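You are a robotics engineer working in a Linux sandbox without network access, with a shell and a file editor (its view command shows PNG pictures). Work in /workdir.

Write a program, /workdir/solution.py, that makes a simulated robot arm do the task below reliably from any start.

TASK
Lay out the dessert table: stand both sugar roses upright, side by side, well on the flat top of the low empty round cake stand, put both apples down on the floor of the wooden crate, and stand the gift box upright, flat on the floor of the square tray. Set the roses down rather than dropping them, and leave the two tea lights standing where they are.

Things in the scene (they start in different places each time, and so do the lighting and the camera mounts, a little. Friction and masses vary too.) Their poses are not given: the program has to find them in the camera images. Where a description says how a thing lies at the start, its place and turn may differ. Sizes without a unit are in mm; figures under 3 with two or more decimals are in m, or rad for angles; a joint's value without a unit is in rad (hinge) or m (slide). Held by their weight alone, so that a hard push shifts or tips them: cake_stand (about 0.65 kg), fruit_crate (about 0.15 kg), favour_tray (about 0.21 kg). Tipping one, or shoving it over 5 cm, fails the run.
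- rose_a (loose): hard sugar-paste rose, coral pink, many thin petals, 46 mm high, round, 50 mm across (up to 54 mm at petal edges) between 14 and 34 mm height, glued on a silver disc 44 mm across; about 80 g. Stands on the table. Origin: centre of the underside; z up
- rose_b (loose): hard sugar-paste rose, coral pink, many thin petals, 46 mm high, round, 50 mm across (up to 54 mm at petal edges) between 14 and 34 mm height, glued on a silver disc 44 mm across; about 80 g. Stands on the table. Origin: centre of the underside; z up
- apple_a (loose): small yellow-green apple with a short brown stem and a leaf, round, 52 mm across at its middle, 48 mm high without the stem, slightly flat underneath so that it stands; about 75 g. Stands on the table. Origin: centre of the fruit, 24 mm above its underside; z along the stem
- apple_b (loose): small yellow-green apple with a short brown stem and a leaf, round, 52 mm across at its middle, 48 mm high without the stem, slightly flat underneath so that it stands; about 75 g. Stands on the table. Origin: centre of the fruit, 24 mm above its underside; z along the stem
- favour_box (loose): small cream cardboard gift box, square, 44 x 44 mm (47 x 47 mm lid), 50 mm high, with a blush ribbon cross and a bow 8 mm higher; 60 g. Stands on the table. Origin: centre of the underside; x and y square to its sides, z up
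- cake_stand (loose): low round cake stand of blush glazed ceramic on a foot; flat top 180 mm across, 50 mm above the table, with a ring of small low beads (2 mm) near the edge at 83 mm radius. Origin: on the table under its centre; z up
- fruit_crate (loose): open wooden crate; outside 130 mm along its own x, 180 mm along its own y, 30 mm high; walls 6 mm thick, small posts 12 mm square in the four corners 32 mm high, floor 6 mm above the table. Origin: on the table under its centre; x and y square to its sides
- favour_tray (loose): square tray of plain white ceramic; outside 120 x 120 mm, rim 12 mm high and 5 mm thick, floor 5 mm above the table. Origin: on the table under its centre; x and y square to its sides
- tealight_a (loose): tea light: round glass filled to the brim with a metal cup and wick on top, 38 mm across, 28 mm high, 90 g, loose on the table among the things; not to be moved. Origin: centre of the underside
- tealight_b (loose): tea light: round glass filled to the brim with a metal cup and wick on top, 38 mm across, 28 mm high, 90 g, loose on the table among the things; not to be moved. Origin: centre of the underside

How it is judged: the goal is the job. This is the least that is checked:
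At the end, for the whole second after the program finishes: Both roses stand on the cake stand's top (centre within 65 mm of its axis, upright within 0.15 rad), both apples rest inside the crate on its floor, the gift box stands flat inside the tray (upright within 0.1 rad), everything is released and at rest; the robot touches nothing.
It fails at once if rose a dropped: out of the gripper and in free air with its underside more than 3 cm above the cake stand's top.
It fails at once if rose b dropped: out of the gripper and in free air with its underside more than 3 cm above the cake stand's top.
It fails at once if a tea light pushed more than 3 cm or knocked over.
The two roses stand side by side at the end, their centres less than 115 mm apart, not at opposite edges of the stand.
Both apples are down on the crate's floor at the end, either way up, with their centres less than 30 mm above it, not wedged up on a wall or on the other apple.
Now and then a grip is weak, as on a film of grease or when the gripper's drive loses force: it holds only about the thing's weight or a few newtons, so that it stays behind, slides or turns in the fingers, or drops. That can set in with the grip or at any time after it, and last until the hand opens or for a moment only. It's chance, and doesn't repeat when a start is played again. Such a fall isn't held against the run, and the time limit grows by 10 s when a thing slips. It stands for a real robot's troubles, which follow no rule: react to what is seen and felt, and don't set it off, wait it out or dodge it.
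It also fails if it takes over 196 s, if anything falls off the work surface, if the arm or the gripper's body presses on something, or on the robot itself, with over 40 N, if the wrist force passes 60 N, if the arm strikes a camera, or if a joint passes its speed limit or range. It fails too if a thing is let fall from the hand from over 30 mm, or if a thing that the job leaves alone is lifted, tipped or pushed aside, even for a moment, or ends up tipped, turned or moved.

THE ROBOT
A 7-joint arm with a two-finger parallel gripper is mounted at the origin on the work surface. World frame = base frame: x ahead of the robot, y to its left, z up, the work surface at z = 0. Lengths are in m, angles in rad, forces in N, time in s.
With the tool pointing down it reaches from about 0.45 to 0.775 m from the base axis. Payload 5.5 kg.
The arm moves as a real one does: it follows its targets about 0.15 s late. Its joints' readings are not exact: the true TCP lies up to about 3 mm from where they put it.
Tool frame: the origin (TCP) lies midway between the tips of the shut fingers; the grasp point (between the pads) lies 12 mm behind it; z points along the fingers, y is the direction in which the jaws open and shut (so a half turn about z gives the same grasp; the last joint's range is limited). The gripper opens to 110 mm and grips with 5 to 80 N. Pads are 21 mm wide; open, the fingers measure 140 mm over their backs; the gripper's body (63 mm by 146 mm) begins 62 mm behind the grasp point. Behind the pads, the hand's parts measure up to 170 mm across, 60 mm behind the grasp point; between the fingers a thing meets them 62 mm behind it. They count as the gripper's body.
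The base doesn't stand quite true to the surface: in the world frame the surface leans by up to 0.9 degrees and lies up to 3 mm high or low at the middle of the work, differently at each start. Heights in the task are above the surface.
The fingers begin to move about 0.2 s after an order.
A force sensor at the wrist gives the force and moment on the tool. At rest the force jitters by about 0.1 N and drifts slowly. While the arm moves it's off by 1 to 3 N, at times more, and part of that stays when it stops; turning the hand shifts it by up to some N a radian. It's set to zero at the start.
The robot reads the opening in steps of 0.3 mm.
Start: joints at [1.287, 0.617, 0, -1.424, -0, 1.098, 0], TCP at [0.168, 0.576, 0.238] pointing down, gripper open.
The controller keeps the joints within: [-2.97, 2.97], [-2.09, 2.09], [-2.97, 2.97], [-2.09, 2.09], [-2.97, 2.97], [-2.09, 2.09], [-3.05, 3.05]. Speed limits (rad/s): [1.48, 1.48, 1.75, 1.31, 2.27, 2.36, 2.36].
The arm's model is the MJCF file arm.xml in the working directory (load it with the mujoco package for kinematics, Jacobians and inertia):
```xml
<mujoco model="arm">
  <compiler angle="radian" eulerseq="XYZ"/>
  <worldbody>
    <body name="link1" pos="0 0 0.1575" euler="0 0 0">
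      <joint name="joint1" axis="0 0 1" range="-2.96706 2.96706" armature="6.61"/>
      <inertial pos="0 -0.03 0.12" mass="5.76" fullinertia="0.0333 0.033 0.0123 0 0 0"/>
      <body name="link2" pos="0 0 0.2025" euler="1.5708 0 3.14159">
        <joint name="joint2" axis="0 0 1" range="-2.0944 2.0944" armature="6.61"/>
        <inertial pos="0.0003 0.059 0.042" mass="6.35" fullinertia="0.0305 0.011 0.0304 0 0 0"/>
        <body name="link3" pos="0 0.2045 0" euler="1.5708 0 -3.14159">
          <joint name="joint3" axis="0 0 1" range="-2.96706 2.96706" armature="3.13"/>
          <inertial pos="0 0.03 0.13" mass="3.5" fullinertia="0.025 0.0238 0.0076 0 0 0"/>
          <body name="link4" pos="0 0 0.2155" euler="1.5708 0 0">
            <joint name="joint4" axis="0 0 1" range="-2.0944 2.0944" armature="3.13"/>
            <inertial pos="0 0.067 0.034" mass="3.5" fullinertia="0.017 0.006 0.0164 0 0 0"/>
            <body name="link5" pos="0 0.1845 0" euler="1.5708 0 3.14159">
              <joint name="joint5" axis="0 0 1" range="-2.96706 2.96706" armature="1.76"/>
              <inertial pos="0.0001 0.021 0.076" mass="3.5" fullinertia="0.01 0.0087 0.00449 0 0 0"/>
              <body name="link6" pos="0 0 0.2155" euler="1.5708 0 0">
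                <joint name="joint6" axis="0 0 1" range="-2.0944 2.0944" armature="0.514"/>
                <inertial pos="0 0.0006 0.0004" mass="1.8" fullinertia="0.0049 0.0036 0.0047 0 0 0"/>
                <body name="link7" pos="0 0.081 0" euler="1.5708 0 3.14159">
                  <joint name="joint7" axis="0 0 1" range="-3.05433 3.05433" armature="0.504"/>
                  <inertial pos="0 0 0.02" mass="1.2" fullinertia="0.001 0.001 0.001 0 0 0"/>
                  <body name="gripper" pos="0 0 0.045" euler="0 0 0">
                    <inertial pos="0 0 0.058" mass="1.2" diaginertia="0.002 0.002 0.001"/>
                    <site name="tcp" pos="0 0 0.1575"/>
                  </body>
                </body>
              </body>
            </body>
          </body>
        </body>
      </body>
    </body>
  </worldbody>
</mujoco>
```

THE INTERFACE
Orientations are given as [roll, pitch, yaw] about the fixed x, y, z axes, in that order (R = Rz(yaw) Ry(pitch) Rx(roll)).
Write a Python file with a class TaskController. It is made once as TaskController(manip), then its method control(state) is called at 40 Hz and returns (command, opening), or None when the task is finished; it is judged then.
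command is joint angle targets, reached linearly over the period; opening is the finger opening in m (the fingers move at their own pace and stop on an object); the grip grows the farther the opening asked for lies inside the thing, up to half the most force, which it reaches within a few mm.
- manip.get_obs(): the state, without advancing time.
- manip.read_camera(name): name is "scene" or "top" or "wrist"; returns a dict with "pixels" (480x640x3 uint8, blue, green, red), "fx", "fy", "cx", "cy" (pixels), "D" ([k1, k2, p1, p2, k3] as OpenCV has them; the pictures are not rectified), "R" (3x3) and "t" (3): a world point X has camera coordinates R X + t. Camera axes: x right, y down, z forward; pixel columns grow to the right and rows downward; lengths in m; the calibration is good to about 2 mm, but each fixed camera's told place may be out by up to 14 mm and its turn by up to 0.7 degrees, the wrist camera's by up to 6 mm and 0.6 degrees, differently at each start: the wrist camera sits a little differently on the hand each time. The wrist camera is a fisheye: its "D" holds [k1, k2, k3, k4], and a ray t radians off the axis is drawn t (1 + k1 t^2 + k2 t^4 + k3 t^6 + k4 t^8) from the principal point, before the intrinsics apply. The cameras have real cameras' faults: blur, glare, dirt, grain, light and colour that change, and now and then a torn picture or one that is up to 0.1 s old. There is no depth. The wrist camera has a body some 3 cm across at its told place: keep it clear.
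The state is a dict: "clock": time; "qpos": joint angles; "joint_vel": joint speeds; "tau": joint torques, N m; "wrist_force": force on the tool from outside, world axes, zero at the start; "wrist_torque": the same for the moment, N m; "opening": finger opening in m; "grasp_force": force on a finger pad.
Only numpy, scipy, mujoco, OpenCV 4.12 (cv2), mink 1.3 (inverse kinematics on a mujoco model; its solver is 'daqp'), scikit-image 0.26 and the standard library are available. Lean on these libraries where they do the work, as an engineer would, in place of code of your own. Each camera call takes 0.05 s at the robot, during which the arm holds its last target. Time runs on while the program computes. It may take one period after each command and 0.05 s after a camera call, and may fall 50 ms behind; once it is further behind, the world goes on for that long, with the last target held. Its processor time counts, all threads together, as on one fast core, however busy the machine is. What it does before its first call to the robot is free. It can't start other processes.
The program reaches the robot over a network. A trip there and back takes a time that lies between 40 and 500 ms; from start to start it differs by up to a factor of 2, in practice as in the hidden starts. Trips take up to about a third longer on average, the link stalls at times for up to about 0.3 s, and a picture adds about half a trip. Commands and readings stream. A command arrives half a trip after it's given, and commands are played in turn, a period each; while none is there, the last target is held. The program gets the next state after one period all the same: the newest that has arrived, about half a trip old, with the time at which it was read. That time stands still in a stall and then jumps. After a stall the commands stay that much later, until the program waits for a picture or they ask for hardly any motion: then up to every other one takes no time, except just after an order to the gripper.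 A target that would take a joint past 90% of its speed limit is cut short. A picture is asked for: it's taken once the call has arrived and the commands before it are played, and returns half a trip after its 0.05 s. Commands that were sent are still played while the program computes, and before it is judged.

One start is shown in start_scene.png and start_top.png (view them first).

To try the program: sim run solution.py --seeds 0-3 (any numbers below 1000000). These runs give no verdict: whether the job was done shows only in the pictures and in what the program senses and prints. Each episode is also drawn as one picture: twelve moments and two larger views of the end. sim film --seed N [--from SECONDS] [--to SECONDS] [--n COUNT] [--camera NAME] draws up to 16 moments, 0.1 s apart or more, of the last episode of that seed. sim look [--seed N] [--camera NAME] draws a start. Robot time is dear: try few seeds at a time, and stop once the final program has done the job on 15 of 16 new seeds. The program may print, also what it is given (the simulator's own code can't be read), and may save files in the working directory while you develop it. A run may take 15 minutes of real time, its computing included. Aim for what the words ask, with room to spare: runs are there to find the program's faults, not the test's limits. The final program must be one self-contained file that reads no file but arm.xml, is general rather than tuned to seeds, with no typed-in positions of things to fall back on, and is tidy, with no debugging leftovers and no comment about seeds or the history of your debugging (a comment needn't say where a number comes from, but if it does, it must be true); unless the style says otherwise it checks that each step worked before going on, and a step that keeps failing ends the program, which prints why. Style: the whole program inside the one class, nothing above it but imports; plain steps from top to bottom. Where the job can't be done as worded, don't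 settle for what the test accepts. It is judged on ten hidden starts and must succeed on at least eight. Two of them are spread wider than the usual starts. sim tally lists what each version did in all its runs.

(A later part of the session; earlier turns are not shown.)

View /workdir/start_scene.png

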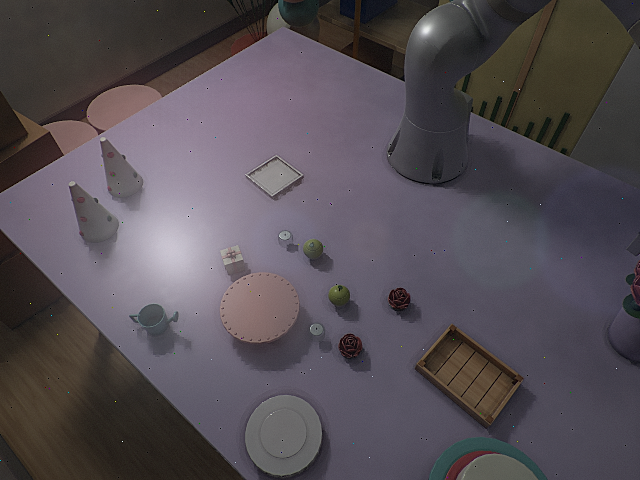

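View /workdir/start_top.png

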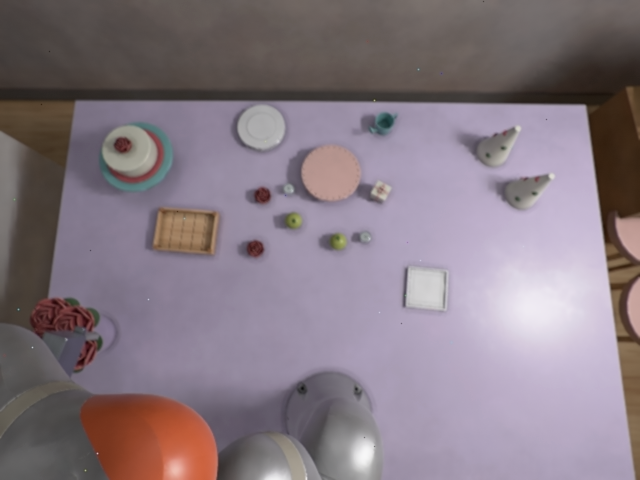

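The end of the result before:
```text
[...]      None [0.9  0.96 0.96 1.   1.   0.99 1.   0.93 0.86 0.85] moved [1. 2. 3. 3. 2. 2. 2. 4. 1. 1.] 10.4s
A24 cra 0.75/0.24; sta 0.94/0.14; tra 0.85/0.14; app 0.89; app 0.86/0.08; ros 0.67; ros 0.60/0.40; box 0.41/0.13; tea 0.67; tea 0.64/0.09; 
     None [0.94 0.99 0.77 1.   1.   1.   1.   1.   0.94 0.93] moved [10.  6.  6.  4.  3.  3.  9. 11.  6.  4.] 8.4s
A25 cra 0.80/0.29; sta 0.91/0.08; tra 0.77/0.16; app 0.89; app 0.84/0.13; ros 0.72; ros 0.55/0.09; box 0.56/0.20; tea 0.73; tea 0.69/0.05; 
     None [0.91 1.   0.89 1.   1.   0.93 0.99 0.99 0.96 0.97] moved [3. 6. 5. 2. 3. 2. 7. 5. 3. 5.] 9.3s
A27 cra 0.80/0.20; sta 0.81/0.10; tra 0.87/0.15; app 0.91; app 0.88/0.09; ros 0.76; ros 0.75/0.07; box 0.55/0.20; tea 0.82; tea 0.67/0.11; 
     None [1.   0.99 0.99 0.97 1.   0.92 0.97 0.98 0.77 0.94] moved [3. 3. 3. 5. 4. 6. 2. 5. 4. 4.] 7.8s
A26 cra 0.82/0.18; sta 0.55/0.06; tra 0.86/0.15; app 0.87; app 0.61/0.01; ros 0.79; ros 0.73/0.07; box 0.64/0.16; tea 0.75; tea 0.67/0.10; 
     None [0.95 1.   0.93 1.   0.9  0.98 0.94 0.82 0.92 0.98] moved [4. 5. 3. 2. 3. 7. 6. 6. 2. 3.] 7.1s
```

```bash
cd /workdir; cat > dev/bx.py <<'EOF'
import sys,pickle,cv2,numpy as np
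sys.path.insert(0,'.')
from solution import TaskController as T
for f in sys.argv[1:]:
    rec=pickle.load(open(f'dev/data/{f}.pkl','rb'))[0][:8 if f[0] in 'SBC' else 6]; c=T(None); V=[c.make_view(r[1],*c.hand_at(r[3]),0.11) for r in rec]
    c.find_all(V); c.camera_error*=0; c.plane*=0; o=[]
    for k,blurs in (('box',(1,5)),('tea light',(1,)),('rose',(1,))):
        M=c.top_down(V,k); free=c.within(.34,.785,1.0)
        for t in c.things:
            if list(c.KINDS).index(t.kind)<list(c.KINDS).index(k): free&=~c.footprint(t.kind,c.grid-t.xy,t.yaw,.015)
        on=np.any([np.linalg.norm(c.grid-t.xy,axis=2)<.04 for t in c.named(k)],0)
        for b in blurs:
            B=cv2.blur(M,(b,b)); a=c.best_match(k,B,free&on); w=c.best_match(k,B,free&~on); n=min(c.things,key=lambda t:np.linalg.norm(t.xy-w[1]))
            o.append('%s%d %.2f/%.2f(%s %.0f)'%(k[:3],b,a[0],w[0],n.kind,np.linalg.norm(n.xy-w[1])*1e3))
    print(f,*o)
EOF
export OMP_NUM_THREADS=1; python dev/bx.py S28 S2 S26 S21 S23 >/tmp/a & python dev/bx.py A0 A1 A3 A5 A20 >/tmp/b & python dev/bx.py A22 A24 A25 A27 > /tmp/c; wait; cat /tmp/a /tmp/b /tmp/c
```

```text
S28 box1 0.61/0.09(box 41) box5 0.69/0.11(apple 41) tea1 0.61/0.05(box 43) ros1 0.70/0.05(crate 121)
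S2 box1 0.58/0.12(box 40) box5 0.64/0.11(apple 41) tea1 0.59/0.10(box 44) ros1 0.78/0.04(box 7)
S26 box1 0.51/0.14(tea light 3) box5 0.64/0.11(tea light 1) tea1 0.70/0.08(apple 41) ros1 0.73/0.03(box 5)
S21 box1 0.60/0.21(tea light 5) box5 0.67/0.18(tea light 5) tea1 0.63/0.31(apple 42) ros1 0.67/0.09(apple 107)
S23 box1 0.45/0.12(tea light 8) box5 0.54/0.12(apple 41) tea1 0.63/0.31(apple 43) ros1 0.66/0.14(apple 59)
A0 box1 0.59/0.24(box 41) box5 0.62/0.22(box 41) tea1 0.60/0.21(box 39) ros1 0.70/0.06(box 6)
A1 box1 0.58/0.18(tea light 10) box5 0.63/0.22(tea light 10) tea1 0.74/0.11(rose 98) ros1 0.70/0.16(tray 269)
A3 box1 0.45/0.17(tea light 6) box5 0.51/0.15(tea light 3) tea1 0.80/0.13(box 39) ros1 0.74/0.11(box 17)
A5 box1 0.46/0.19(box 41) box5 0.51/0.17(box 41) tea1 0.71/0.05(crate 106) ros1 0.72/0.09(crate 101)
A20 box1 0.45/0.22(tea light 8) box5 0.54/0.20(tea light 8) tea1 0.79/0.08(tray 83) ros1 0.71/0.10(box 21)
A22 box1 0.50/0.08(tea light 10) box5 0.56/0.09(apple 41) tea1 0.77/0.03(box 46) ros1 0.70/0.07(box 8)
A24 box1 0.41/0.17(box 41) box5 0.47/0.17(box 40) tea1 0.67/0.13(box 40) ros1 0.67/0.40(crate 113)
A25 box1 0.56/0.15(tea light 0) box5 0.59/0.13(tea light 3) tea1 0.73/0.05(box 51) ros1 0.72/0.09(box 10)
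A27 box1 0.55/0.13(tea light 12) box5 0.59/0.11(tea light 12) tea1 0.82/0.08(box 47) ros1 0.76/0.07(box 12)
```

```bash
cd /workdir; PYTHONPATH=dev python - <<'EOF'
from ed import Ed
e=Ed()
e.rep("self.grid - xy, yaw, 0.015)",'self.grid - xy, yaw, 0.015 if "floor" in kind else 0.023)')
e.save()
EOF
cat > dev/h4.py <<'EOF'

Dev=TaskController
class TaskController(Dev):
    def control(s,st):
        r=super().control(st)
        if not hasattr(s,'plan'):
            s.plan={}; s.n=0; s.until=0
        if r and s.held and s.lost_at is None:
            s.n+=1
            when=dict(zip(KINDS_,WHEN_))
            if s.held.kind in when and s.held.kind not in s.plan and s.n==when[s.held.kind]:
                s.plan[s.held.kind]=1; s.until=len(s.log)+6; print('\n   FORCED DROP',s.held.kind,st['clock'])
        else: s.n=0
        if r and len(s.log)<s.until: return r[0],r[1]+0.012
        return r
EOF
i=0; for cfg in "28|KINDS_=('apple',);WHEN_=(95,)" "29|KINDS_=('rose','box');WHEN_=(100,85)" "30|KINDS_=('apple','rose');WHEN_=(120,125)" "31|KINDS_=('box','rose');WHEN_=(120,30)"; do s=${cfg%%|*}; (cat solution.py dev/wrap.py dev/h4.py; echo "${cfg#*|}") > dev/dbg$s.py; sim run dev/dbg$s.py --seeds $s > dev/o$s.txt 2>&1 & done; wait; cat dev/o28.txt dev/o29.txt dev/o3[01].txt > dev/out3.txt; python dev/sum.py dev/out3.txt; grep drawn dev/out3.txt
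```

```text
seed 28: ran (140.58 s, 6.43 s of it while the program computed)
  peaks (forces smoothed over 0.04 s; joint_speed as a share of its limit): {'wrist_N': 18.11, 'joint_speed': 0.77}
    crate 0.80/0.18; stand 0.89/0.07; tray 0.85/0.13; apple 0.83; apple 0.73/0.01; rose 0.70; rose 0.58/0.04; box 0.61/0.12; tea light 0.61; tea light 0.58/0.02;
    cam [ 9.64  2.01  4.68 -2.34  0.02 -1.76] [ 1.24 -3.52 -1.55]
       [z 23 turn -0.3 open 75 room 28]   pick w 50.1 f 40.0 dF 1.5   [z 29 turn 1.0 open 67 room 11]
       FORCED DROP apple 25.925
    The apple slipped from the hand.
       WEAK from 26.2 (carry, z 106) to 29.0 gf 0.0
    apple 0.88; 31.9 apple [531. 137.] d [36. 99.] None up 1 q 0.93 m 0.932
       [z 23 turn -0.5 open 75 room 24]   pick w 50.1 f 40.0 dF 2.5   [z 29 turn 1.0 open 67 room 11]   down dz 0.9 peak 4.0 t 6.3 w 50.4 f 28.0
       WEAK from 38.2 (carry, z 23) to 48.2 gf 28.0
    apple 0.42; 51.1 apple [464. 485.] d [ -2. -12.] ('crate', [-12.0, 25.0]) up 1 q 0.51 m 0.509
    apple 0.40; 54.5 apple [466. 494.] d [-0. -3.] ('crate', [-11.0, 34.0]) up 1 q 0.67 m 0.674
       [z 23 turn -1.6 open 75 room 39]   pick w 50.1 f 40.0 dF 1.7   [z 29 turn -2.0 open 67 room 11]   down dz 3.0 peak 2.8 t 6.2 w 50.1 f 30.0
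       WEAK from 62.2 (carry, z 106) to 71.0 gf 30.0
       [z 30 turn -1.1 open 70 room 90]   pick w 44.0 f 39.9 dF 2.8   [z 35 turn -1.2 open 62 room 14]   down dz -2.1 peak 20.7 t 5.0 w 44.0 f 39.9
       [z 25 turn 0.3 open 75 room 36]   pick w 49.0 f 40.0 dF 2.0   [z 75 turn 0.1 open 67 room 13]   down dz -0.8 peak 17.1 t 4.3 w 49.0 f 40.0
       [z 25 turn 0.2 open 75 room 52]No firm grip on the rose.
       pick w 49.0 f 40.0 dF 0.6   [z 75 turn -0.3 open 67 room 13]   down dz -0.3 peak 14.3 t 4.2 w 49.0 f 40.0
    apple 0.51; 132.7 apple [487. 422.] d [-1. -1.] ('crate', [10.0, -38.0]) up 1 q 0.63 m 0.626
    apple 0.41; 136.1 apple [488. 423.] d [ 0. -0.] ('crate', [11.0, -37.0]) up 1 q 0.71 m 0.713
    apple 0.71; 139.0 apple [465. 496.] d [-1.  2.] ('crate', [-12.0, 36.0]) up 1 q 0.73 m 0.735
    The table is laid.
    /workdir/dev/data/r_1799222053757184093.pkl
1 run
seed 29: ran (146.41 s, 7.78 s of it while the program computed)
  peaks (forces smoothed over 0.04 s; joint_speed as a share of its limit): {'wrist_N': 13.51, 'joint_speed': 0.77}
    crate 0.86/0.23; stand 0.84/0.05; tray 0.80/0.18; apple 0.90; apple 0.83/0.04; rose 0.69; rose 0.64/0.09; box 0.45/0.14; tea light 0.59; tea light 0.53/0.05;
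    cam [ 1.89 -0.56 -5.13  0.49  5.09 -2.54] [  2.9    8.89 -10.73]
       [z 23 turn -2.5 open 75 room 50]   pick w 50.1 f 40.0 dF 3.3   [z 29 turn -2.4 open 67 room 11]   down dz 0.6 peak 16.1 t 4.7 w 50.1 f 40.0
    32.7 apple [431. 383.] d [0. 0.] ('crate', [3.0, 38.0]) up 1 q 0.76 m 0.763
       [z 23 turn -1.6 open 75 room 27]   pick w 50.1 f 40.0 dF 2.2   [z 29 turn -2.3 open 67 room 11]   down dz 5.5 peak 16.1 t 4.7 w 50.1 f 40.0
       WEAK from 42.0 (down, z 69) to 42.1 gf 8.7
    49.3 apple [428. 307.] d [3. 0.] ('crate', [-0.0, -38.0]) up 1 q 0.78 m 0.784
       [z 30 turn -1.8 open 70 room 56]   pick w 44.0 f 39.9 dF 3.2   [z 35 turn -1.6 open 62 room 14]
       FORCED DROP box 56.9167
       down dz 31.3 peak 0.0 t 0.3 w 39.2 f 0.0
    The box slipped from the hand.
       WEAK from 57.2 (carry, z 67) to 57.5 gf 0.0
    box 0.46; 60.1 box [678.  60.] d [13.  1.] ('tray', [12.0, 2.0]) up 1 q 0.74 m 0.211
    62.2 box [677.  60.] d [-1.  0.] ('tray', [11.0, 2.0]) up 1 q 0.75 m 0.212
       [z 25 turn -0.8 open 75 room 40]   pick w 49.3 f 40.0 dF 2.0   [z 75 turn -0.4 open 67 room 13]
       FORCED DROP rose 69.8667
    The rose slipped from the hand.
       WEAK from 70.2 (carry, z 102) to 72.1 gf 0.0
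    rose 0.41; 74.3 rose [312. -94.] d [-112.  -14.] None up 1 q 0.57 m -0.059
    rose 0.72; 78.5 rose [293. -95.] d [-130.  -15.] None up 1 q 0.72 m 0.001
    80.2 rose [294. -94.] d [1. 1.] None up 1 q 0.86 m 0.000
    83.0 rose [294. -94.] d [1. 1.] None up 1 q 0.80 m 0.015
    rose 0.59; 83.9 rose [296. -94.] d [2. 0.] None up 1 q 0.73 m 0.009
    87.0 rose [293. -94.] d [0. 0.] None up 1 q 0.79 m 0.015
       [z 25 turn 2.7 lean -0.5 open 75 room 81]   pick w 53.5 f 40.0 dF 2.8   [z 75 turn 0.5 lean -0.5 open 67 room 11]   down dz -0.4 peak 10.1 t 4.2 w 53.5 f 40.0
    104.5 rose [ 514. -305.] d [-2. -3.] ('stand', [33.0, -3.0]) up 0 q 0.81 m 0.078
    106.8 rose [ 514. -305.] d [0. 0.] ('stand', [33.0, -3.0]) up 0 q 0.80 m 0.116
    108.0 rose [ 515. -306.] d [ 1. -1.] ('stand', [34.0, -4.0]) up 0 q 0.80 m 0.121
       [z 76 turn 1.7 lean -0.8 open 75 room 10]   pick w 49.3 f 40.0 dF 4.3   [z 76 turn 0.6 lean 0.8 open 67 room 10]   down dz 2.0 peak 8.0 t 3.4 w 49.3 f 40.0
       [z 25 turn 0.6 open 75 room 54]   pick w 49.3 f 40.0 dF 2.1   [z 75 turn 1.0 open 67 room 13]   down dz 1.5 peak 16.6 t 3.6 w 49.3 f 40.0
    The table is laid.
    /workdir/dev/data/r_1799222096942076145.pkl
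1 run
seed 30: ran (104.17 s, 4.76 s of it while the program computed)
  peaks (forces smoothed over 0.04 s; joint_speed as a share of its limit): {'wrist_N': 43.26, 'joint_speed': 0.75}
    crate 0.93/0.25; stand 0.93/0.04; tray 0.93/0.14; apple 0.92; apple 0.88/0.06; rose 0.77; rose 0.71/0.09; box 0.46/0.13; tea light 0.70; tea light 0.69/0.03;
    cam [ 6.83 -7.09  0.72  1.57  4.55  1.39] [ 0.04  8.22 -9.35]
       [z 23 turn -1.5 open 75 room 33]   pick w 50.1 f 40.0 dF 1.7   [z 29 turn -1.0 open 67 room 11]
       FORCED DROP apple 26.5167
       down dz 43.5 peak 1.7 t 0.8 w 45.1 f 0.0
    The apple slipped from the hand.
       WEAK from 26.8 (down, z 80) to 27.4 gf 0.0
    29.4 apple [ 436. -366.] d [35.  1.] ('crate', [29.0, -36.0]) up 1 q 0.83 m 0.833
       [z 23 turn -1.8 open 75 room 27]   pick w 50.1 f 40.0 dF 3.5   [z 29 turn -1.1 open 67 room 11]   down dz -0.7 peak 22.5 t 5.8 w 50.1 f 40.0
       [z 30 turn -0.7 open 70 room 86]   pick w 44.0 f 39.9 dF 1.6   [z 35 turn -0.8 open 62 room 14]   down dz 1.6 peak 14.0 t 3.9 w 44.0 f 39.9
       [z 25 turn -1.2 open 75 room 55]   pick w 49.0 f 40.0 dF 2.6   [z 75 turn -1.2 open 67 room 13]
       FORCED DROP rose 72.0583
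       down dz 20.1 peak 45.3 t 0.9 w 48.2 f 40.0
       WEAK from 72.4 (down, z 94) to 72.5 gf 0.0
       [z 25 turn -1.1 open 75 room 1000]No firm grip on the rose.
       pick w 49.0 f 40.0 dF 0.6   [z 75 turn -1.1 open 67 room 13]   down dz 0.5 peak 4.6 t 5.6 w 49.0 f 34.8
       WEAK from 82.9 (carry, z 25) to 91.7 gf 34.8
    The table is laid.
    /workdir/dev/data/r_1799221982955335526.pkl
1 run
seed 31: stopped at 61.05 s: the force at the wrist passed 60 N (61.05 s, 2.8 s of it while the program computed)
  peaks (forces smoothed over 0.04 s; joint_speed as a share of its limit): {'wrist_N': 62.09, 'joint_speed': 0.75}
    crate 0.87/0.33; stand 0.80/0.07; tray 0.85/0.14; apple 0.90; apple 0.83/0.11; rose 0.69; rose 0.61/0.18; box 0.43/0.20; tea light 0.55; tea light 0.45/0.12;
    cam [ 2.49  6.47 11.2   3.98 -0.07 -3.24] [2.23 7.45 1.93]
       [z 23 turn -2.6 open 75 room 50]   pick w 50.1 f 40.0 dF 2.7   [z 29 turn -2.3 open 67 room 11]   down dz -0.6 peak 12.2 t 5.0 w 50.1 f 40.0
       [z 23 turn -2.0 open 75 room 40]   pick w 50.1 f 40.0 dF 1.9   [z 29 turn -2.2 open 67 room 11]   down dz 1.1 peak 14.3 t 5.5 w 50.1 f 40.0
       [z 30 turn -1.6 open 70 room 87]   pick w 44.0 f 39.8 dF 2.6   [z 35 turn -1.2 open 62 room 14]
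       FORCED DROP box 60.4
1 run
seed 28 drawn, picture: /workdir/pics/film_37_28.png
seed 29 drawn, picture: /workdir/pics/film_39_29.png
seed 30 drawn, picture: /workdir/pics/film_38_30.png
seed 31 drawn, picture: /workdir/pics/film_40_31.png
```

```bash
cd /workdir; rm -f dev/data/r_* dev/dbg??.py; PYTHONPATH=dev python - <<'EOF'
from ed import Ed
e=Ed()
e.rep("grip=0.023, goal","grip=0.023, play=0.020, goal")
e.rep("grip=0.025, goal","grip=0.025, play=0.026, goal")
e.rep("grip=0.030, goal","grip=0.033, play=0.031, goal")
e.rep("[0, 0.017] if","[0, 0.014] if")
e.rep("0.8 * up)","up)")
e.rep("""    # faint: the share of its colour that glare may leave of a vivid thing.""","""    # faint: the share of its colour that glare may leave of a vivid thing; grip: the height it is
    # held at; play: how far it can slide down and still be between the pads.""")
e.between("            wary = 0.0011","            self.pose[2] = min(",'''            slow = 0.0011 if self.weakened else 0.0016
            lead = np.interp(height - expected, [0.002, 0.005, self.held.play, self.held.play + 0.008],
                             [0.0008, slow, slow, 0.009])
''')
e.rep("spot.pose[2] + self.HEADROOM","spot.pose[2] + thing.play + 0.003")
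e.rep("""        cannot make the hand press hard. A thing that slides in a weak grip gives no
        push back, so the hand also stops a little below the expected height.\"\"\"""","""        cannot make the hand press hard; it creeps wherever a thing that has slid down
        might touch. A thing in a weak grip gives no push back, so the hand also stops
        a little below the expected height.\"\"\"""")
e.rep("""        yield from self.examine(thing)
        if gripped and not placed:""","""        yield from self.examine(thing)
        print(f"{self.state['clock']:.0f} s: {self.describe(thing)}")
        if gripped and not placed:""")
e.rep("    def in_place(",'''    def describe(self, thing):
        attitude = "upright" if thing.attitude[2, 2] > 0.5 else "fallen"
        if thing.support is None:
            return f"{thing.kind} {attitude} on the table"
        off = 1000 * np.linalg.norm(thing.xy - thing.support.xy)
        return f"{thing.kind} {attitude}, {off:.0f} mm from the middle of the {thing.support.kind}"

    def in_place(''')
e.rep("""            print("The table is laid.")
""","""            print("The table is laid.")
""")
e.save()
EOF
sed -n 60,330p solution.py
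```

```bash
cd /workdir; sed -n 330,720p solution.py; awk 'length>120{print FILENAME": "FNR": "length}' solution.py; wc -l solution.py
```

```text
        "tea light": dict(count=2, colour=(-0.085, -0.10), aspect=None, level=0.028, top=0.034,
                          rings=[(0.019, 0.021), (0.019, 0.028)]),
    }
    SILVER, CREAM, BLUSH = (-0.07, -0.08), (-0.06, -0.19), (0.11, -0.17)

    def __init__(self, manip):
        cv2.setNumThreads(1)
        self.manip = manip
        self.model = mujoco.MjModel.from_xml_path("arm.xml")
        self.arm = mink.Configuration(self.model)
        self.reach = mink.FrameTask("tcp", "site", position_cost=1.0, orientation_cost=0.05)
        self.straight = mink.PostureTask(self.model, cost=[0, 0, 0.02, 0, 0, 0, 0])
        self.straight.set_target(np.zeros(7))
        self.limits = [mink.ConfigurationLimit(self.model, min_distance_from_limits=0.025)]
        self.state = self.target = self.pose = None
        self.opening = self.OPEN
        self.held = self.lost_at = self.grip_height = None
        self.weakened = False
        self.steps = self.lay_table()
        self.camera_error = np.zeros(6)     # turn and shift of the wrist camera on its mount
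        self.plane = np.zeros(3)            # the table's height mid-work and its two slopes
        self.things = []
        self.decor = np.zeros((0, 3))
        self.grid = np.dstack(np.meshgrid(np.arange(0.15, 0.95, self.CELL),
                                          np.arange(-0.72, 0.72, self.CELL)))

    def control(self, state):
        self.state = state
        try:
            next(self.steps)
        except StopIteration:
            print("The table is laid.")
            return None
        except RuntimeError as reason:
            print(f"Stopped: {reason}")
            return None
        return self.target, self.opening

    # ---------------------------------------------------------------- the job

    def lay_table(self):
        self.target = np.array(self.state["qpos"])
        x, y, z = self.hand_at(self.target)[0]
        self.pose = np.array([x, y, z, -self.target[6], 0.0])
        yield from self.move([0.92 * x, 0.92 * y, z + 0.07, 0, 0])

        views = []
        for _ in range(2):
            views += yield from self.survey()
            missing = self.find_all(views)
            if not missing:
                break
        else:
            raise RuntimeError(f"cannot find a {missing}")

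        loose = [thing for thing in self.things if hasattr(thing, "goal")]
        loose.sort(key=lambda thing: thing.kind == "rose")      # roses on the stand would hinder the hand
        while not all(map(self.in_place, loose)):
            while todo := [thing for thing in loose if not self.in_place(thing)]:
                last = max(todo, key=lambda thing: min(self.grasps(thing)[0].room, 0.008))
                yield from self.deliver(last)
            for thing in loose[::-1]:
                if thing is not last and self.state["clock"] < self.LAST_CHECK:
                    yield from self.examine(thing)

    def deliver(self, thing):
        """One try at bringing a thing to its place, and a look at where it ended up."""
        thing.tries += 1
        if thing.tries > self.TRIES:
            raise RuntimeError(f"the {thing.kind} is not in place after {self.TRIES} tries")
        yield from self.examine(thing)
        if self.in_place(thing):
            return
        upright = thing.attitude[2, 2] > 0.5
        gripped = yield from self.pick(thing)
        placed = gripped and (yield from self.place(thing))
        if not placed:
            for other in self.things:       # whatever is on the table or close by may have been bumped
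                if other.support is None or np.linalg.norm(other.xy - thing.xy) < 0.15:
                    other.trusted = False
        thing.trusted = placed and upright
        yield from self.retreat()
        yield from self.examine(thing)
        print(f"{self.state['clock']:.0f} s: {self.describe(thing)}")
        if gripped and not placed:
            for twin in self.named(thing.kind):
                if twin is not thing and self.in_place(twin):
                    yield from self.examine(twin)

    def describe(self, thing):
        attitude = "upright" if thing.attitude[2, 2] > 0.5 else "fallen"
        if thing.support is None:
            return f"{thing.kind} {attitude} on the table"
        off = 1000 * np.linalg.norm(thing.xy - thing.support.xy)
        return f"{thing.kind} {attitude}, {off:.0f} mm from the middle of the {thing.support.kind}"

    def in_place(self, thing):
        goal = self.named(thing.goal)[0]
        if thing.support is not goal or thing.attitude[2, 2] < 0.9:
            return False
        if thing.kind == "rose":
            return 0.020 < np.linalg.norm(thing.xy - goal.xy) < 0.052
        return self.footprint(goal.kind, thing.xy - goal.xy, goal.yaw, -0.029 if thing.kind == "apple" else -0.037)

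    def survey(self):
        """Pictures of the whole work area, with the hand turned several ways for the calibration."""
        views = []
        for bearing, radius, height, turn in self.SURVEY:
            yield from self.move([radius * np.cos(bearing), radius * np.sin(bearing), height, turn, 0])
            views += yield from self.look(1)
        return views

    def examine(self, thing):
        """Look at a thing from close above until it is seen where and how it was expected."""
        for _ in range(6):
            xy, attitude, support = thing.xy, thing.attitude, thing.support
            match, views = yield from self.close_look(thing)
            expected = np.linalg.norm(match.xy - xy) < 0.005 and np.allclose(match.attitude, attitude)
            if thing.trusted and (match.quality < 0.65 or match.margin < 0.02):
                if not (expected and match.quality > 0.4):
                    print(f"The {thing.kind} is hard to see; going by where it was last seen or felt.")
                return
            if match.quality < (0.4 if expected else 0.65):
                views = yield from self.survey()
                match = self.search(thing, views, 2.0)
                if match.quality < 0.5:
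                    raise RuntimeError(f"cannot find the {thing.kind} any more")

            thing.xy, thing.yaw, thing.attitude = match.xy, match.yaw, match.attitude
            thing.support = self.support_at(match.xy)
            if thing.support is None and thing.attitude[2, 2] > 0.5:
                if self.fit([thing], views)[0] < 0.6:
                    thing.xy, thing.yaw = match.xy, match.yaw
            thing.trusted = expected and thing.support is support
            if thing.trusted:
                return
        raise RuntimeError(f"the {thing.kind} is not seen at rest")

    def close_look(self, thing):
        """(match, views) from above a thing, and in doubt from its other side too."""
        above = thing.xy * np.clip(np.linalg.norm(thing.xy), 0.425, 0.78) / np.linalg.norm(thing.xy)
        turns = [grasp.pose[3] for grasp in self.grasps(thing)]
        yield from self.move([*above, self.CRUISE, turns[0], 0])
        first = yield from self.look(2)
        match = self.search(thing, first, 0.16)
        if match.quality > 0.65 and match.margin > 0.03:
            return match, first

        turn = next((turn for turn in turns if 2 < abs(turn - turns[0]) < 4), -np.copysign(1.5, turns[0]))
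        yield from self.move([*above, self.CRUISE, turn, 0])
        second = yield from self.look(1)
        both = self.search(thing, first[:1] + second, 0.16)
        if both.quality > 0.65:
            return both, first[:1] + second
        return max((match, first), (self.search(thing, second, 0.16), second), key=lambda look: look[0].quality)

    def pick(self, thing):
        """Grip a thing; False if that did not work."""
        grasp = self.first_reachable(self.grasps(thing), thing)
        self.opening = grasp.opening
        yield from self.move([*grasp.pose[:2], self.CRUISE, grasp.pose[3], 0])
        yield from self.lean(grasp.pose[4])
        yield from self.settle()
        if not (yield from self.move(grasp.pose, speed=0.10, guarded=True)):
            print(f"The hand met something on its way down to the {thing.kind}.")
            return False
        yield from self.settle()
        for _ in range(3):
            yield from self.set_fingers(thing.width - 0.012, 0.08)
            between = abs(self.state["opening"] - thing.width) < 0.007
            if between and self.state["grasp_force"] > 30:
                self.opening = self.state["opening"] - 0.005
                self.held, self.lost_at, self.weakened = thing, None, False
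                self.grip_height = self.pose[2] - self.floor_of(thing)
                return True
            print(f"No firm grip on the {thing.kind}.")
            yield from self.set_fingers(grasp.opening, 0.15)
            if not between:
                break
        return False

    def place(self, thing):
        """Set the held thing down upright in its goal; False if it was lost or had to go back."""
        if thing.attitude[2, 2] < 0.5 and self.pose[4] == 0:
            # Taken from above while it lies: turn it crosswise, where the arm can lean over it.
            goal = thing.support
            spots = self.rank(thing, [(np.array([*self.pose[:3], turn, 0]), 0)
                                      for turn in (-1.9, -1.6, -1.3, 1.3, 1.6, 1.9)], (0.008, 0.005))
        else:
            goal = self.named(thing.goal)[0]
            spots = self.spots(thing, goal)
        origin, spot = self.pose.copy(), self.first_reachable(spots, thing)
        yield from self.carry(thing, spot.pose)
        blocked = self.lost_at is None and self.pose[2] > spot.pose[2] + thing.play + 0.003
        if blocked:
            print(f"Something is in the way of the {thing.kind}; putting it back.")
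            yield from self.carry(thing, origin)
        elif self.lost_at is None:
            thing.xy, thing.support, thing.attitude = spot.pose[:2].copy(), goal, np.eye(3)
        self.held = None
        if self.lost_at is None:
            yield from self.set_fingers(spot.opening, 0.06)
        else:
            print(f"The {thing.kind} slipped from the hand.")
            thing.xy = self.lost_at
        return not blocked and self.lost_at is None

    def carry(self, thing, end):
        """Lift the held thing, take it over the end pose and lower it, unless it is lost on the way."""
        bulge, height = self.route(thing, end)
        yield from self.move([*self.pose[:2], height, *self.pose[3:]], speed=0.08)
        yield from self.settle()
        if self.lost_at is None:
            yield from self.lean(0)
            yield from self.move([*end[:2], height, end[3], 0], speed=0.15, bulge=bulge)
            yield from self.lean(end[4])
            yield from self.settle()
        if self.lost_at is None:
            yield from self.touch_down(end[2])

    def retreat(self):
        yield from self.move([*self.pose[:2], self.CRUISE, *self.pose[3:]], speed=0.12)
        self.opening = self.OPEN
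        yield from self.lean(0)

    # ---------------------------------------------------------------- planning

    def named(self, kind):
        return [thing for thing in self.things if thing.kind == kind]

    def obstacles(self, besides):
        """Points on and in everything but one thing."""
        clouds = []
        for thing in self.things:
            if thing is not besides:
                points, axis = self.surface(thing), np.array([*thing.xy, 0])
                scales = (1, 0.91) if thing.kind in ("crate", "tray") else (1, 0.85, 0.7, 0.4)
                clouds += [axis + (points - axis) * [scale, scale, 1] for scale in scales]
        return np.vstack(clouds)

    def room(self, pose, opening, points):
        """The least distance from the hand to the points; negative if they are in it."""
        local = (points - pose[:3]) @ self.axes(pose)
        parts = self.hand_parts(opening)
        outside = np.abs(local[:, None] - parts[:, 0]) - parts[:, 1]
        return (np.linalg.norm(np.maximum(outside, 0), axis=2) + np.minimum(outside.max(2), 0)).min(initial=1)

    def turns(self, xy, yaws):
        """The hand's turns, within the last joint's range, that give these yaws at a place."""
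        turns = (np.asarray(yaws) - np.arctan2(xy[1], xy[0]) + np.pi) % (2 * np.pi) - np.pi
        turns = np.r_[turns, turns - 2 * np.pi * np.sign(turns)]
        return turns[np.abs(turns) < 2.9]

    def rank(self, thing, choices, gaps):
        """Order (pose, cost) choices for the open hand round a thing, the roomiest first."""
        obstacles, ranked = self.obstacles(thing), []
        for pose, cost in choices:
            tilt = abs(self.tilt(pose))
            if tilt > 0.12:
                continue
            near, decor = (cloud[np.linalg.norm(cloud[:, :2] - pose[:2], axis=1) < radius]
                           for cloud, radius in ((obstacles, 0.13 + 0.2 * abs(pose[4])), (self.decor, 0.25)))
            cost += 0.12 * tilt + 0.0004 * abs(pose[3] - self.pose[3]) + 0.0003 * abs(pose[3])
            cost += np.interp(self.room(pose, self.OPEN, decor), [-0.03, 0.02, 0.10], [0.04, 0.004, 0])
            for gap in gaps:
                opening = thing.width + 2 * gap
                room = self.room(pose, opening, near)
                merit = min(room, 1.5 * gap) + 0.1 * min(room, 0.03) - cost
                ranked.append(SimpleNamespace(pose=pose, opening=opening, room=room, merit=merit))
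        if not ranked:
            raise RuntimeError(f"the {thing.kind}, or any free place for it, is out of reach")
```

```text
            raise RuntimeError(f"the {thing.kind}, or any free place for it, is out of reach")
        return sorted(ranked, key=lambda choice: -choice.merit)

    def grasps(self, thing):
        """Ways to take a thing. An upright one is taken from above, with a lean only where the
        arm cannot reach straight down. A fallen one is taken at 45 degrees from its top end,
        so that leaning the hand as far the other way stands it up; failing that, from above."""
        yaws = thing.yaw + np.arange(4) * np.pi / 2 if thing.aspect else np.arange(24) * np.pi / 12
        height = self.floor_of(thing) + thing.grip
        if abs(thing.attitude[2, 2]) < 0.5:
            ways = [(thing.yaw + back * np.pi, (-1) ** back * lean)
                    for back in (0, 1) for lean in (np.pi / 4, 0.6, 0)]
            height = self.floor_of(thing) + self.MIDDLE + 0.002
        elif thing.attitude[2, 2] < 0:
            ways = [(yaw, lean) for yaw in yaws for lean in (np.pi / 4, -np.pi / 4)]
        else:
            leans = [0] if 0.43 < np.linalg.norm(thing.xy) < 0.77 else [0, -0.2, 0.2, -0.5, 0.5]
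            ways = [(yaw, lean) for yaw in yaws for lean in leans]
        usual = 0 if thing.attitude[2, 2] > 0.5 else np.pi / 4
        raises = [0, 0.014] if thing.kind == "box" and not usual else [0]      # by the lid, over low neighbours
        choices = [(np.array([*thing.xy, height + up, turn, lean]), 0.02 * abs(abs(lean) - usual) + up)
                   for yaw, lean in ways for turn in self.turns(thing.xy, [yaw]) for up in raises]
        return self.rank(thing, choices, (0.012, 0.008, 0.005))

    def spots(self, thing, goal):
        """Hand poses that set the held thing down in its goal, clear of its twin."""
        offsets = {"stand": self.ring(0.035, None)[::4],
                   "crate": [(x, side * y) for x in (0, -0.012, 0.012) for side in (-1, 1) for y in (0.038, 0.053)],
                   "tray": [(0, 0)]}[goal.kind]
        yaws = goal.yaw + np.arange(4) * np.pi / 2 if goal.aspect else np.arange(12) * np.pi / 6
        height = goal.floor + self.grip_height
        lean = self.pose[4] - (thing.attitude[2, 2] < 0.5) * np.sign(self.pose[4]) * np.pi / 2
        choices = []
        for offset in offsets:
            xy = goal.xy + self.spin(goal.yaw)[:2, :2] @ offset
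            apart = min((np.linalg.norm(xy - twin.xy) for twin in self.named(thing.kind) if twin is not thing),
                        default=1)
            cost = 0.15 * np.linalg.norm(offset) + max(0.068 - apart, 0) - 0.03 * apart
            if apart > 0.054:
                choices += [(np.array([*xy, height, turn, lean]), cost) for turn in self.turns(xy, yaws)]
        return self.rank(thing, choices, (0.008, 0.005))

    def first_reachable(self, choices, thing):
        """The best choice that has room and that the arm can lean into and come down to."""
        for choice in [choice for choice in choices if choice.room > 0][:60]:
            above = np.array([*choice.pose[:2], self.CRUISE, choice.pose[3], 0])
            joints = self.solve(above, self.guess(above), 12)
            for above[4] in np.linspace(0, choice.pose[4], 6)[1:]:
                joints = self.solve(above, joints)
            for pose in np.linspace(above, choice.pose, 4):
                joints = self.solve(pose, joints)
                point, axes = self.hand_at(joints)
                if (np.linalg.norm(point - self.to_world(pose[:3])) > 0.001
                        or np.abs(axes - self.axes(pose)).max() > 0.03):
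                    break
            else:
                return choice
        raise RuntimeError(f"the hand has no room or reach to handle the {thing.kind}")

    def route(self, thing, end):
        """(bulge, hand height) of a low way to the end pose that passes over little else."""
        under = self.grip_height
        others = [other for other in self.things if other is not thing]
        outlines = [cKDTree(self.surface(other)[:, :2]) for other in others]
        tops = np.array([other.top + self.floor_of(other) for other in others])
        weights = np.array([3 if other.kind == "tea light" else 1 for other in others])
        routes = []
        for bulge in np.arange(-6, 7) * 0.025:
            path = self.path(end, bulge, 61)
            radii = np.linalg.norm(path[:, :2], axis=1)
            if bulge and not min(0.425, *radii[[0, -1]]) <= radii.min() <= radii.max() <= max(0.68, *radii[[0, -1]]):
                continue
            gaps = np.array([outline.query(path[:, :2])[0].min() for outline in outlines])
            top = max(tops[gaps < 0.038].max(initial=0), end[2] - under, self.pose[2] - under)
            routes.append((abs(bulge) + 5 * top + 2 * weights @ np.maximum(0.06 - gaps, 0), bulge, top))
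        _, bulge, top = min(routes)

        height = top + under + self.HEADROOM
        obstacles = self.obstacles(thing)
        obstacles = obstacles[obstacles[:, 2] > height - 0.03]
        for x, y, _, turn, _ in self.path(end, bulge, 41):
            while self.room(np.array([x, y, height, turn, 0]), thing.width, obstacles) < 0.008:
                height += 0.005
        return bulge, height

    # ---------------------------------------------------------------- motion

    def tilt(self, pose):
        """How far the hand must tilt, on top of its lean, to keep the wrist within the arm's reach."""
        x, y, height, turn, lean = pose
        wrist = np.array([np.hypot(x, y), 0, height]) + self.WRIST * np.array(
            [np.sin(lean) * np.cos(turn), np.sin(lean) * np.sin(turn), np.cos(lean)])
        reach = np.linalg.norm(wrist - self.SHOULDER)
        return (np.clip(reach, *self.REACH) - reach) / self.WRIST

    def axes(self, pose):
        bearing = np.arctan2(pose[1], pose[0])
        return (Rotation.from_euler("ZY", [bearing, self.tilt(pose)])
                * Rotation.from_euler("ZY", [pose[3], np.pi + pose[4]])).as_matrix()

    def hand_at(self, joints):
        """The grasp point and the tool's axes."""
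        self.arm.update(np.array(joints))
        tool = self.arm.get_transform_frame_to_world("tcp", "site").as_matrix()
        return tool[:3, 3] - self.TIP * tool[:3, 2], tool[:3, :3]

    @staticmethod
    def guess(pose):
        return np.array([np.arctan2(pose[1], pose[0]), 0.8, 0, -1.4, 0, 0.95, -pose[3]])

    def solve(self, pose, joints, rounds=3):
        axes = self.axes(pose)
        self.reach.set_target(mink.SE3.from_rotation_and_translation(
            mink.SO3.from_matrix(axes), self.to_world(pose[:3]) + self.TIP * axes[:, 2]))
        self.arm.update(joints)
        for _ in range(rounds):
            step = mink.solve_ik(self.arm, [self.reach, self.straight], 1.0, "daqp", 1e-6, limits=self.limits)
            self.arm.integrate_inplace(step / max(1, np.abs(step).max() / 0.3), 1.0)
        return self.arm.q

    def path(self, end, bulge=0.0, count=21):
        """Poses from the present one to the end, on an arc round the base that bulges outward."""
        share = np.linspace(0, 1, count)
        poses = np.linspace(self.pose, end, len(share))
        radius, bearing = np.linspace(*[(np.hypot(x, y), np.arctan2(y, x)) for x, y in poses[[0, -1], :2]],
                                      len(share)).T
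        radius[1:-1] += bulge * np.sin(np.pi * share[1:-1])
        poses[:, :2] = np.c_[radius * np.cos(bearing), radius * np.sin(bearing)]
        return poses

    def tick(self):
        """Let one period pass, and note if the grip falters or the held thing is gone."""
        yield
        if self.held and self.lost_at is None:
            self.weakened |= self.state["grasp_force"] < 35
            if self.state["opening"] < self.opening + 0.0012 and self.state["grasp_force"] < 0.3:
                self.lost_at = self.hand_at(self.state["qpos"])[0][:2]

    def move(self, end, speed=0.30, bulge=0.0, guarded=False):
        """Go smoothly to a pose at a mean speed; a guarded move gives up if it meets something."""
        poses = self.path(np.array(end, float), bulge)
        joints = [self.target]
        for pose in poses[1:]:
            joints.append(self.solve(pose, joints[-1]))
        lengths = np.linalg.norm(np.diff(poses[:, :3], axis=0), axis=1)
        times = 2.4 * (np.abs(np.diff(joints, axis=0)) / self.SPEED_LIMITS).max(1)
        times = np.hypot(times, 0.5 * lengths / speed) + 1e-4
        duration = max(times.sum(), lengths.sum() / speed, 2.0 * np.sqrt(lengths.sum()))
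        knots = np.r_[0, times.cumsum()] / times.sum()
        curve = CubicSpline(knots, joints)
        rest = np.array(self.state["wrist_force"])
        for time in np.linspace(0, 1, int(duration / self.PERIOD) + 2)[1:]:
            share = time ** 3 * (10 - 15 * time + 6 * time ** 2)
            self.target = curve(share)
            yield from self.tick()
            if guarded and np.linalg.norm(self.state["wrist_force"] - rest) > 10:
                self.pose = CubicSpline(knots, poses)(share)
                return False
        self.pose = poses[-1]
        return True

    def lean(self, angle):
        if angle != self.pose[4]:
            yield from self.move([*self.pose[:4], angle])

    def settle(self, linger=0.05):
        """Wait until the arm is seen to have arrived, and a little longer."""
        for _ in range(80):
            if np.abs(self.state["qpos"] - self.target).max() < 0.0015:
                break
            yield from self.tick()
        yield from self.wait(linger)

    def wait(self, seconds):
        """Wait by the robot's clock; return the mean upward force on the tool."""
        until, forces = self.state["clock"] + seconds, []
        while self.state["clock"] < until:
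            yield from self.tick()
            forces.append(self.state["wrist_force"][2])
        return np.mean(forces)

    def set_fingers(self, opening, speed):
        count = int(abs(opening - self.state["opening"]) / speed / self.PERIOD) + 2
        for self.opening in np.linspace(self.state["opening"], opening, count):
            yield from self.tick()
        yield from self.wait(0.55)

    def touch_down(self, expected):
        """Lower the held thing until it is felt to stand, then take the pressure off it.

        The target never runs far below the height the arm reports, so a late reading
        cannot make the hand press hard; it creeps wherever a thing that has slid down
        might touch. A thing in a weak grip gives no push back, so the hand also stops
        a little below the expected height."""
        free = yield from self.wait(0.2)
        table = self.to_world([*self.pose[:2], 0])[2]
        until = self.state["clock"] + 20
        while self.pose[2] > expected - 0.007 and self.lost_at is None:
            if self.state["clock"] > until:
                raise RuntimeError("the hand does not come down")
            height = self.hand_at(self.state["qpos"])[0][2] - table
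            if self.state["wrist_force"][2] - free > 2.5:
                self.pose[2] = height + 0.0001
                self.target = self.solve(self.pose, self.target)
                if (yield from self.wait(0.15)) - free > 1.5:
                    return
                continue
            slow = 0.0011 if self.weakened else 0.0016
            lead = np.interp(height - expected, [0.002, 0.005, self.held.play, self.held.play + 0.008],
                             [0.0008, slow, slow, 0.009])
            self.pose[2] = min(self.pose[2], max(self.pose[2] - 0.03 * self.PERIOD, height - lead))
            self.target = self.solve(self.pose, self.target, 1)
            yield from self.tick()
        yield from self.settle()

    def look(self, count):
        """Wrist pictures with the arm at rest."""
        yield from self.settle(0.1)
        shots = [self.manip.read_camera("wrist") for _ in range(count)]
        yield
        return [self.make_view(shot, *self.hand_at(self.target), self.state["opening"]) for shot in shots]

    # ---------------------------------------------------------------- geometry

    def to_world(self, points, plane=None):
        """Points given with their height above the table, in the robot's frame."""
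        rise, sx, sy = self.plane if plane is None else plane
        x, y, z = np.moveaxis(np.asarray(points, float), -1, 0)
        return np.stack([x - sx * z, y - sy * z, z + rise + sx * (x - 0.6) + sy * y], -1)

    @staticmethod
    def spin(yaw):
        return Rotation.from_euler("z", yaw).as_matrix()

    @staticmethod
    def ring(half, aspect):
        """Points round a circle or a rectangle."""
        angles = np.linspace(0, 2 * np.pi, 8 * max(5, round(half / 0.007)), endpoint=False)
        points = np.c_[np.cos(angles), np.sin(angles)]
        if aspect:
            points *= np.array([1, aspect]) / np.abs(points).max(1, keepdims=True)
        return half * points

    def new_thing(self, kind, xy, yaw):
        thing = SimpleNamespace(kind=kind, xy=np.array(xy), yaw=yaw, support=None, tries=0, trusted=True,
                                attitude=np.eye(3), **self.KINDS[kind])
        thing.shape = np.array([(x, y, z) for half, z in thing.rings
                                for x, y in self.ring(half, thing.aspect)])
        return thing

    @staticmethod
    def floor_of(thing):
        return thing.support.floor if thing.support else 0.0

    def surface(self, thing, points=None):
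        """The points of a thing's outline, or other points of it, where it now is."""
        points = thing.shape if points is None else points
        points = (points - [0, 0, self.MIDDLE]) @ (self.spin(thing.yaw) @ thing.attitude).T
        return points + [*thing.xy, self.MIDDLE + self.floor_of(thing)]

    def hand_parts(self, opening):
        """Fingers, body, camera and wrist as boxes (centre, half sizes) about the grasp point."""
        fingers = [((0, side * (opening / 2 + 0.0075), -0.025), (0.0115, 0.0075, 0.037))
                   for side in (-1, 1)]
        return np.array(fingers + [((0, 0, -0.088), (0.032, 0.085, 0.028)),
                                   ((-0.076, -0.013, -0.125), (0.022, 0.022, 0.022)),
                                   ((0, 0, -0.230), (0.070, 0.070, 0.090))])

    # ---------------------------------------------------------------- pictures

    def project(self, view, points, error=None):
        """Pixels of world points in a wrist picture."""
        error = self.camera_error if error is None else error
        local = np.einsum("...ij,...j->...i", view.R, points) + view.t
        local = local @ cv2.Rodrigues(error[:3])[0].T + error[3:]
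        radius = np.hypot(local[..., :1], local[..., 1:2]) + 1e-9
        angle = np.minimum(np.arctan2(radius, local[..., 2:]), 1.6)
        drawn = angle * np.polyval([*view.D[::-1], 1], angle ** 2)
        return local[..., :2] / radius * drawn * view.focal + view.centre

    @staticmethod
    def sample(view, pixels):
        """Colours at a 2-D array of pixels; NaN where the hand or the lens's rim is."""
        return cv2.remap(view.colour, pixels.astype(np.float32), None, cv2.INTER_LINEAR,
                         borderValue=(np.nan, np.nan))

    def make_view(self, shot, grasp_point, axes, opening):
        """Turn a wrist picture into table-relative colours, with the hand masked out."""
        view = SimpleNamespace(R=shot["R"], t=shot["t"], D=shot["D"], eye=-shot["R"].T @ shot["t"],
                               focal=np.array([shot["fx"], shot["fy"]]),
                               centre=np.array([shot["cx"], shot["cy"]]))
        smooth = cv2.GaussianBlur(shot["pixels"].astype(np.float32), (0, 0), 0.8)
        blue, green, red = cv2.split(np.log(smooth + 4))
        view.colour = np.dstack([red - green, blue - green])
        hidden = np.ones(green.shape, np.uint8)
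        cv2.ellipse(hidden, (view.centre, 2.3 * view.focal, 0), 0, -1)
        lattice = np.mgrid[-1:1:5j, -1:1:5j, -1:1:5j].reshape(3, -1).T
        for centre, half in [*self.hand_parts(opening)[:2], np.array([(0, 0, -0.088), (0.014, 0.09, 0.028)])]:
            part = grasp_point + (centre + lattice * (half + 0.003)) @ axes.T
            cv2.fillConvexPoly(hidden, cv2.convexHull(self.project(view, part).astype(np.int32)), 1)
        view.colour[hidden > 0] = np.nan
        work = self.grid[::4, ::4][self.within(0.30, 0.80, 1.0)[::4, ::4]]
        pixels = self.project(view, np.c_[work, np.zeros(len(work))])
        view.colour -= np.nanmedian(self.sample(view, pixels[None])[0], axis=0)
        return view

    def within(self, near, far, bearing):
        x, y = np.moveaxis(self.grid, -1, 0)
        return (np.hypot(x, y) > near) & (np.hypot(x, y) < far) & (np.abs(np.arctan2(y, x)) < bearing)

    def top_down(self, views, kind, floor=0.0):
        """A colour map to look for a kind in: the median of the views that look down on each cell.
        For big things only the steepest views count, as they draw the truest outlines."""
        kind = self.KINDS[kind]
        level = floor + kind["level"]
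        points = self.to_world(np.dstack([self.grid, np.full(self.grid.shape[:2], level)]))
        slants = np.array([np.linalg.norm(self.grid - view.eye[:2], axis=2) / view.eye[2] for view in views])
        layers = np.full((len(views), *self.grid.shape), np.nan, np.float32)
        for layer, slant, view in zip(layers, slants, views):
            pixels = np.full(self.grid.shape, -9.0)
            pixels[slant < 1.3] = self.project(view, points[slant < 1.3])
            layer[:] = self.sample(view, pixels)
        if "floor" in kind:
            layers[slants > np.where(np.isnan(layers[..., 0]), np.inf, slants).min(0) + 0.4] = np.nan
        count = np.isfinite(layers).sum(0, keepdims=True)
        middle = np.take_along_axis(np.sort(layers, axis=0), np.r_[(count - 1) // 2, count // 2], 0)
        if "faint" in kind:
            return np.nan_to_num(np.where(np.array(kind["colour"]) > 0, middle[1], middle[0]))
        return np.nan_to_num(middle.mean(0))

    # ---------------------------------------------------------------- finding things

    def likeness(self, colours, kind):
        """0 to 1: how well hue and strength agree with a kind's colour."""
        ratio = (colours[..., 0] + 1j * colours[..., 1]) / complex(*self.KINDS[kind]["colour"])
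        strength = np.log(np.abs(ratio) + 1e-6)
        strength -= np.clip(strength, np.log(self.KINDS[kind].get("faint", 1)), 0)
        return np.exp(-(np.angle(ratio) / 0.6) ** 2 - (strength / 0.8) ** 4).astype(np.float32)

    def footprint(self, kind, offsets, yaw, margin=0.0):
        """Which offsets from a thing's centre lie on it, seen from above."""
        aspect = self.KINDS[kind]["aspect"]
        half = max(self.KINDS[kind]["rings"])[0]
        if not aspect:
            return np.linalg.norm(offsets, axis=-1) < half + margin
        local = np.abs(offsets @ self.spin(yaw)[:2, :2])
        return (local < np.array([half, half * aspect]) + margin).all(-1)

    def best_match(self, kind, colours, allowed):
        """(score, place, yaw) of the patch that has a kind's colour and size."""
        likeness = self.likeness(colours, kind)
        aspect = self.KINDS[kind]["aspect"]
        span = np.arange(-52, 53) * self.CELL
        offsets = np.dstack(np.meshgrid(span, span))
        best = (-np.inf, None, 0.0)
        for yaw in np.arange(0, np.pi / 2 if aspect == 1 else np.pi, 0.13) if aspect else [0.0]:
            inside = self.footprint(kind, offsets, yaw)
            rim = self.footprint(kind, offsets, yaw, 0.012) & ~inside
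            score = cv2.filter2D(likeness, -1, inside / inside.sum() - rim / rim.sum())
            cell = np.unravel_index(np.where(allowed, score, -1).argmax(), score.shape)
            if score[cell] > best[0]:
                best = (score[cell], self.grid[cell], yaw)
        return best

    def outline_in(self, thing, view, search):
        """Rows of (point of a thing's expected outline, its normal, the pixel where the edge is
        really seen), and the number of points of the outline that were in sight."""
        points = self.surface(thing)
        rays = self.to_world(points) - view.eye
        flat = rays[:, :2] / -rays[:, 2:]
        if np.linalg.norm(flat.mean(0)) > 1.3:
            return np.zeros((0, 7)), 0
        hull = cv2.convexHull(flat.astype(np.float32), returnPoints=False)[:, 0]
        hull = np.r_[hull, hull[0]]
        arc = np.r_[0, np.linalg.norm(np.diff(flat[hull], axis=0), axis=1).cumsum()]
        stations = np.linspace(0, arc[-1], 40, endpoint=False)
        contour = np.transpose([np.interp(stations, arc, axis) for axis in points[hull].T])
        pixels = self.project(view, self.to_world(contour))
        tangent = np.roll(pixels, -1, 0) - np.roll(pixels, 1, 0)
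        tangent /= np.linalg.norm(tangent, axis=1, keepdims=True)
        normal = tangent[:, ::-1] * [1, -1]
        normal *= np.sign(np.sum(normal * (pixels - pixels.mean(0))))

        offsets = np.arange(-search - 2, search + 2.01, 0.25)
        lines = pixels[:, None] + offsets[:, None] * normal[:, None]
        profile = np.mean([self.sample(view, lines + side * tangent[:, None]) for side in (-1, 0, 1)], 0)
        behind = np.array(thing.support.colour if thing.support else (0, 0))
        contrast = thing.colour - behind
        share = np.clip((profile - behind) @ contrast / (contrast @ contrast), -0.2, 1.2)
        step = np.lib.stride_tricks.sliding_window_view(share, 17, axis=1) @ np.sign(np.arange(8, -9, -1)) / 8
        in_sight = np.isfinite(step).all(1)
899 solution.py
```

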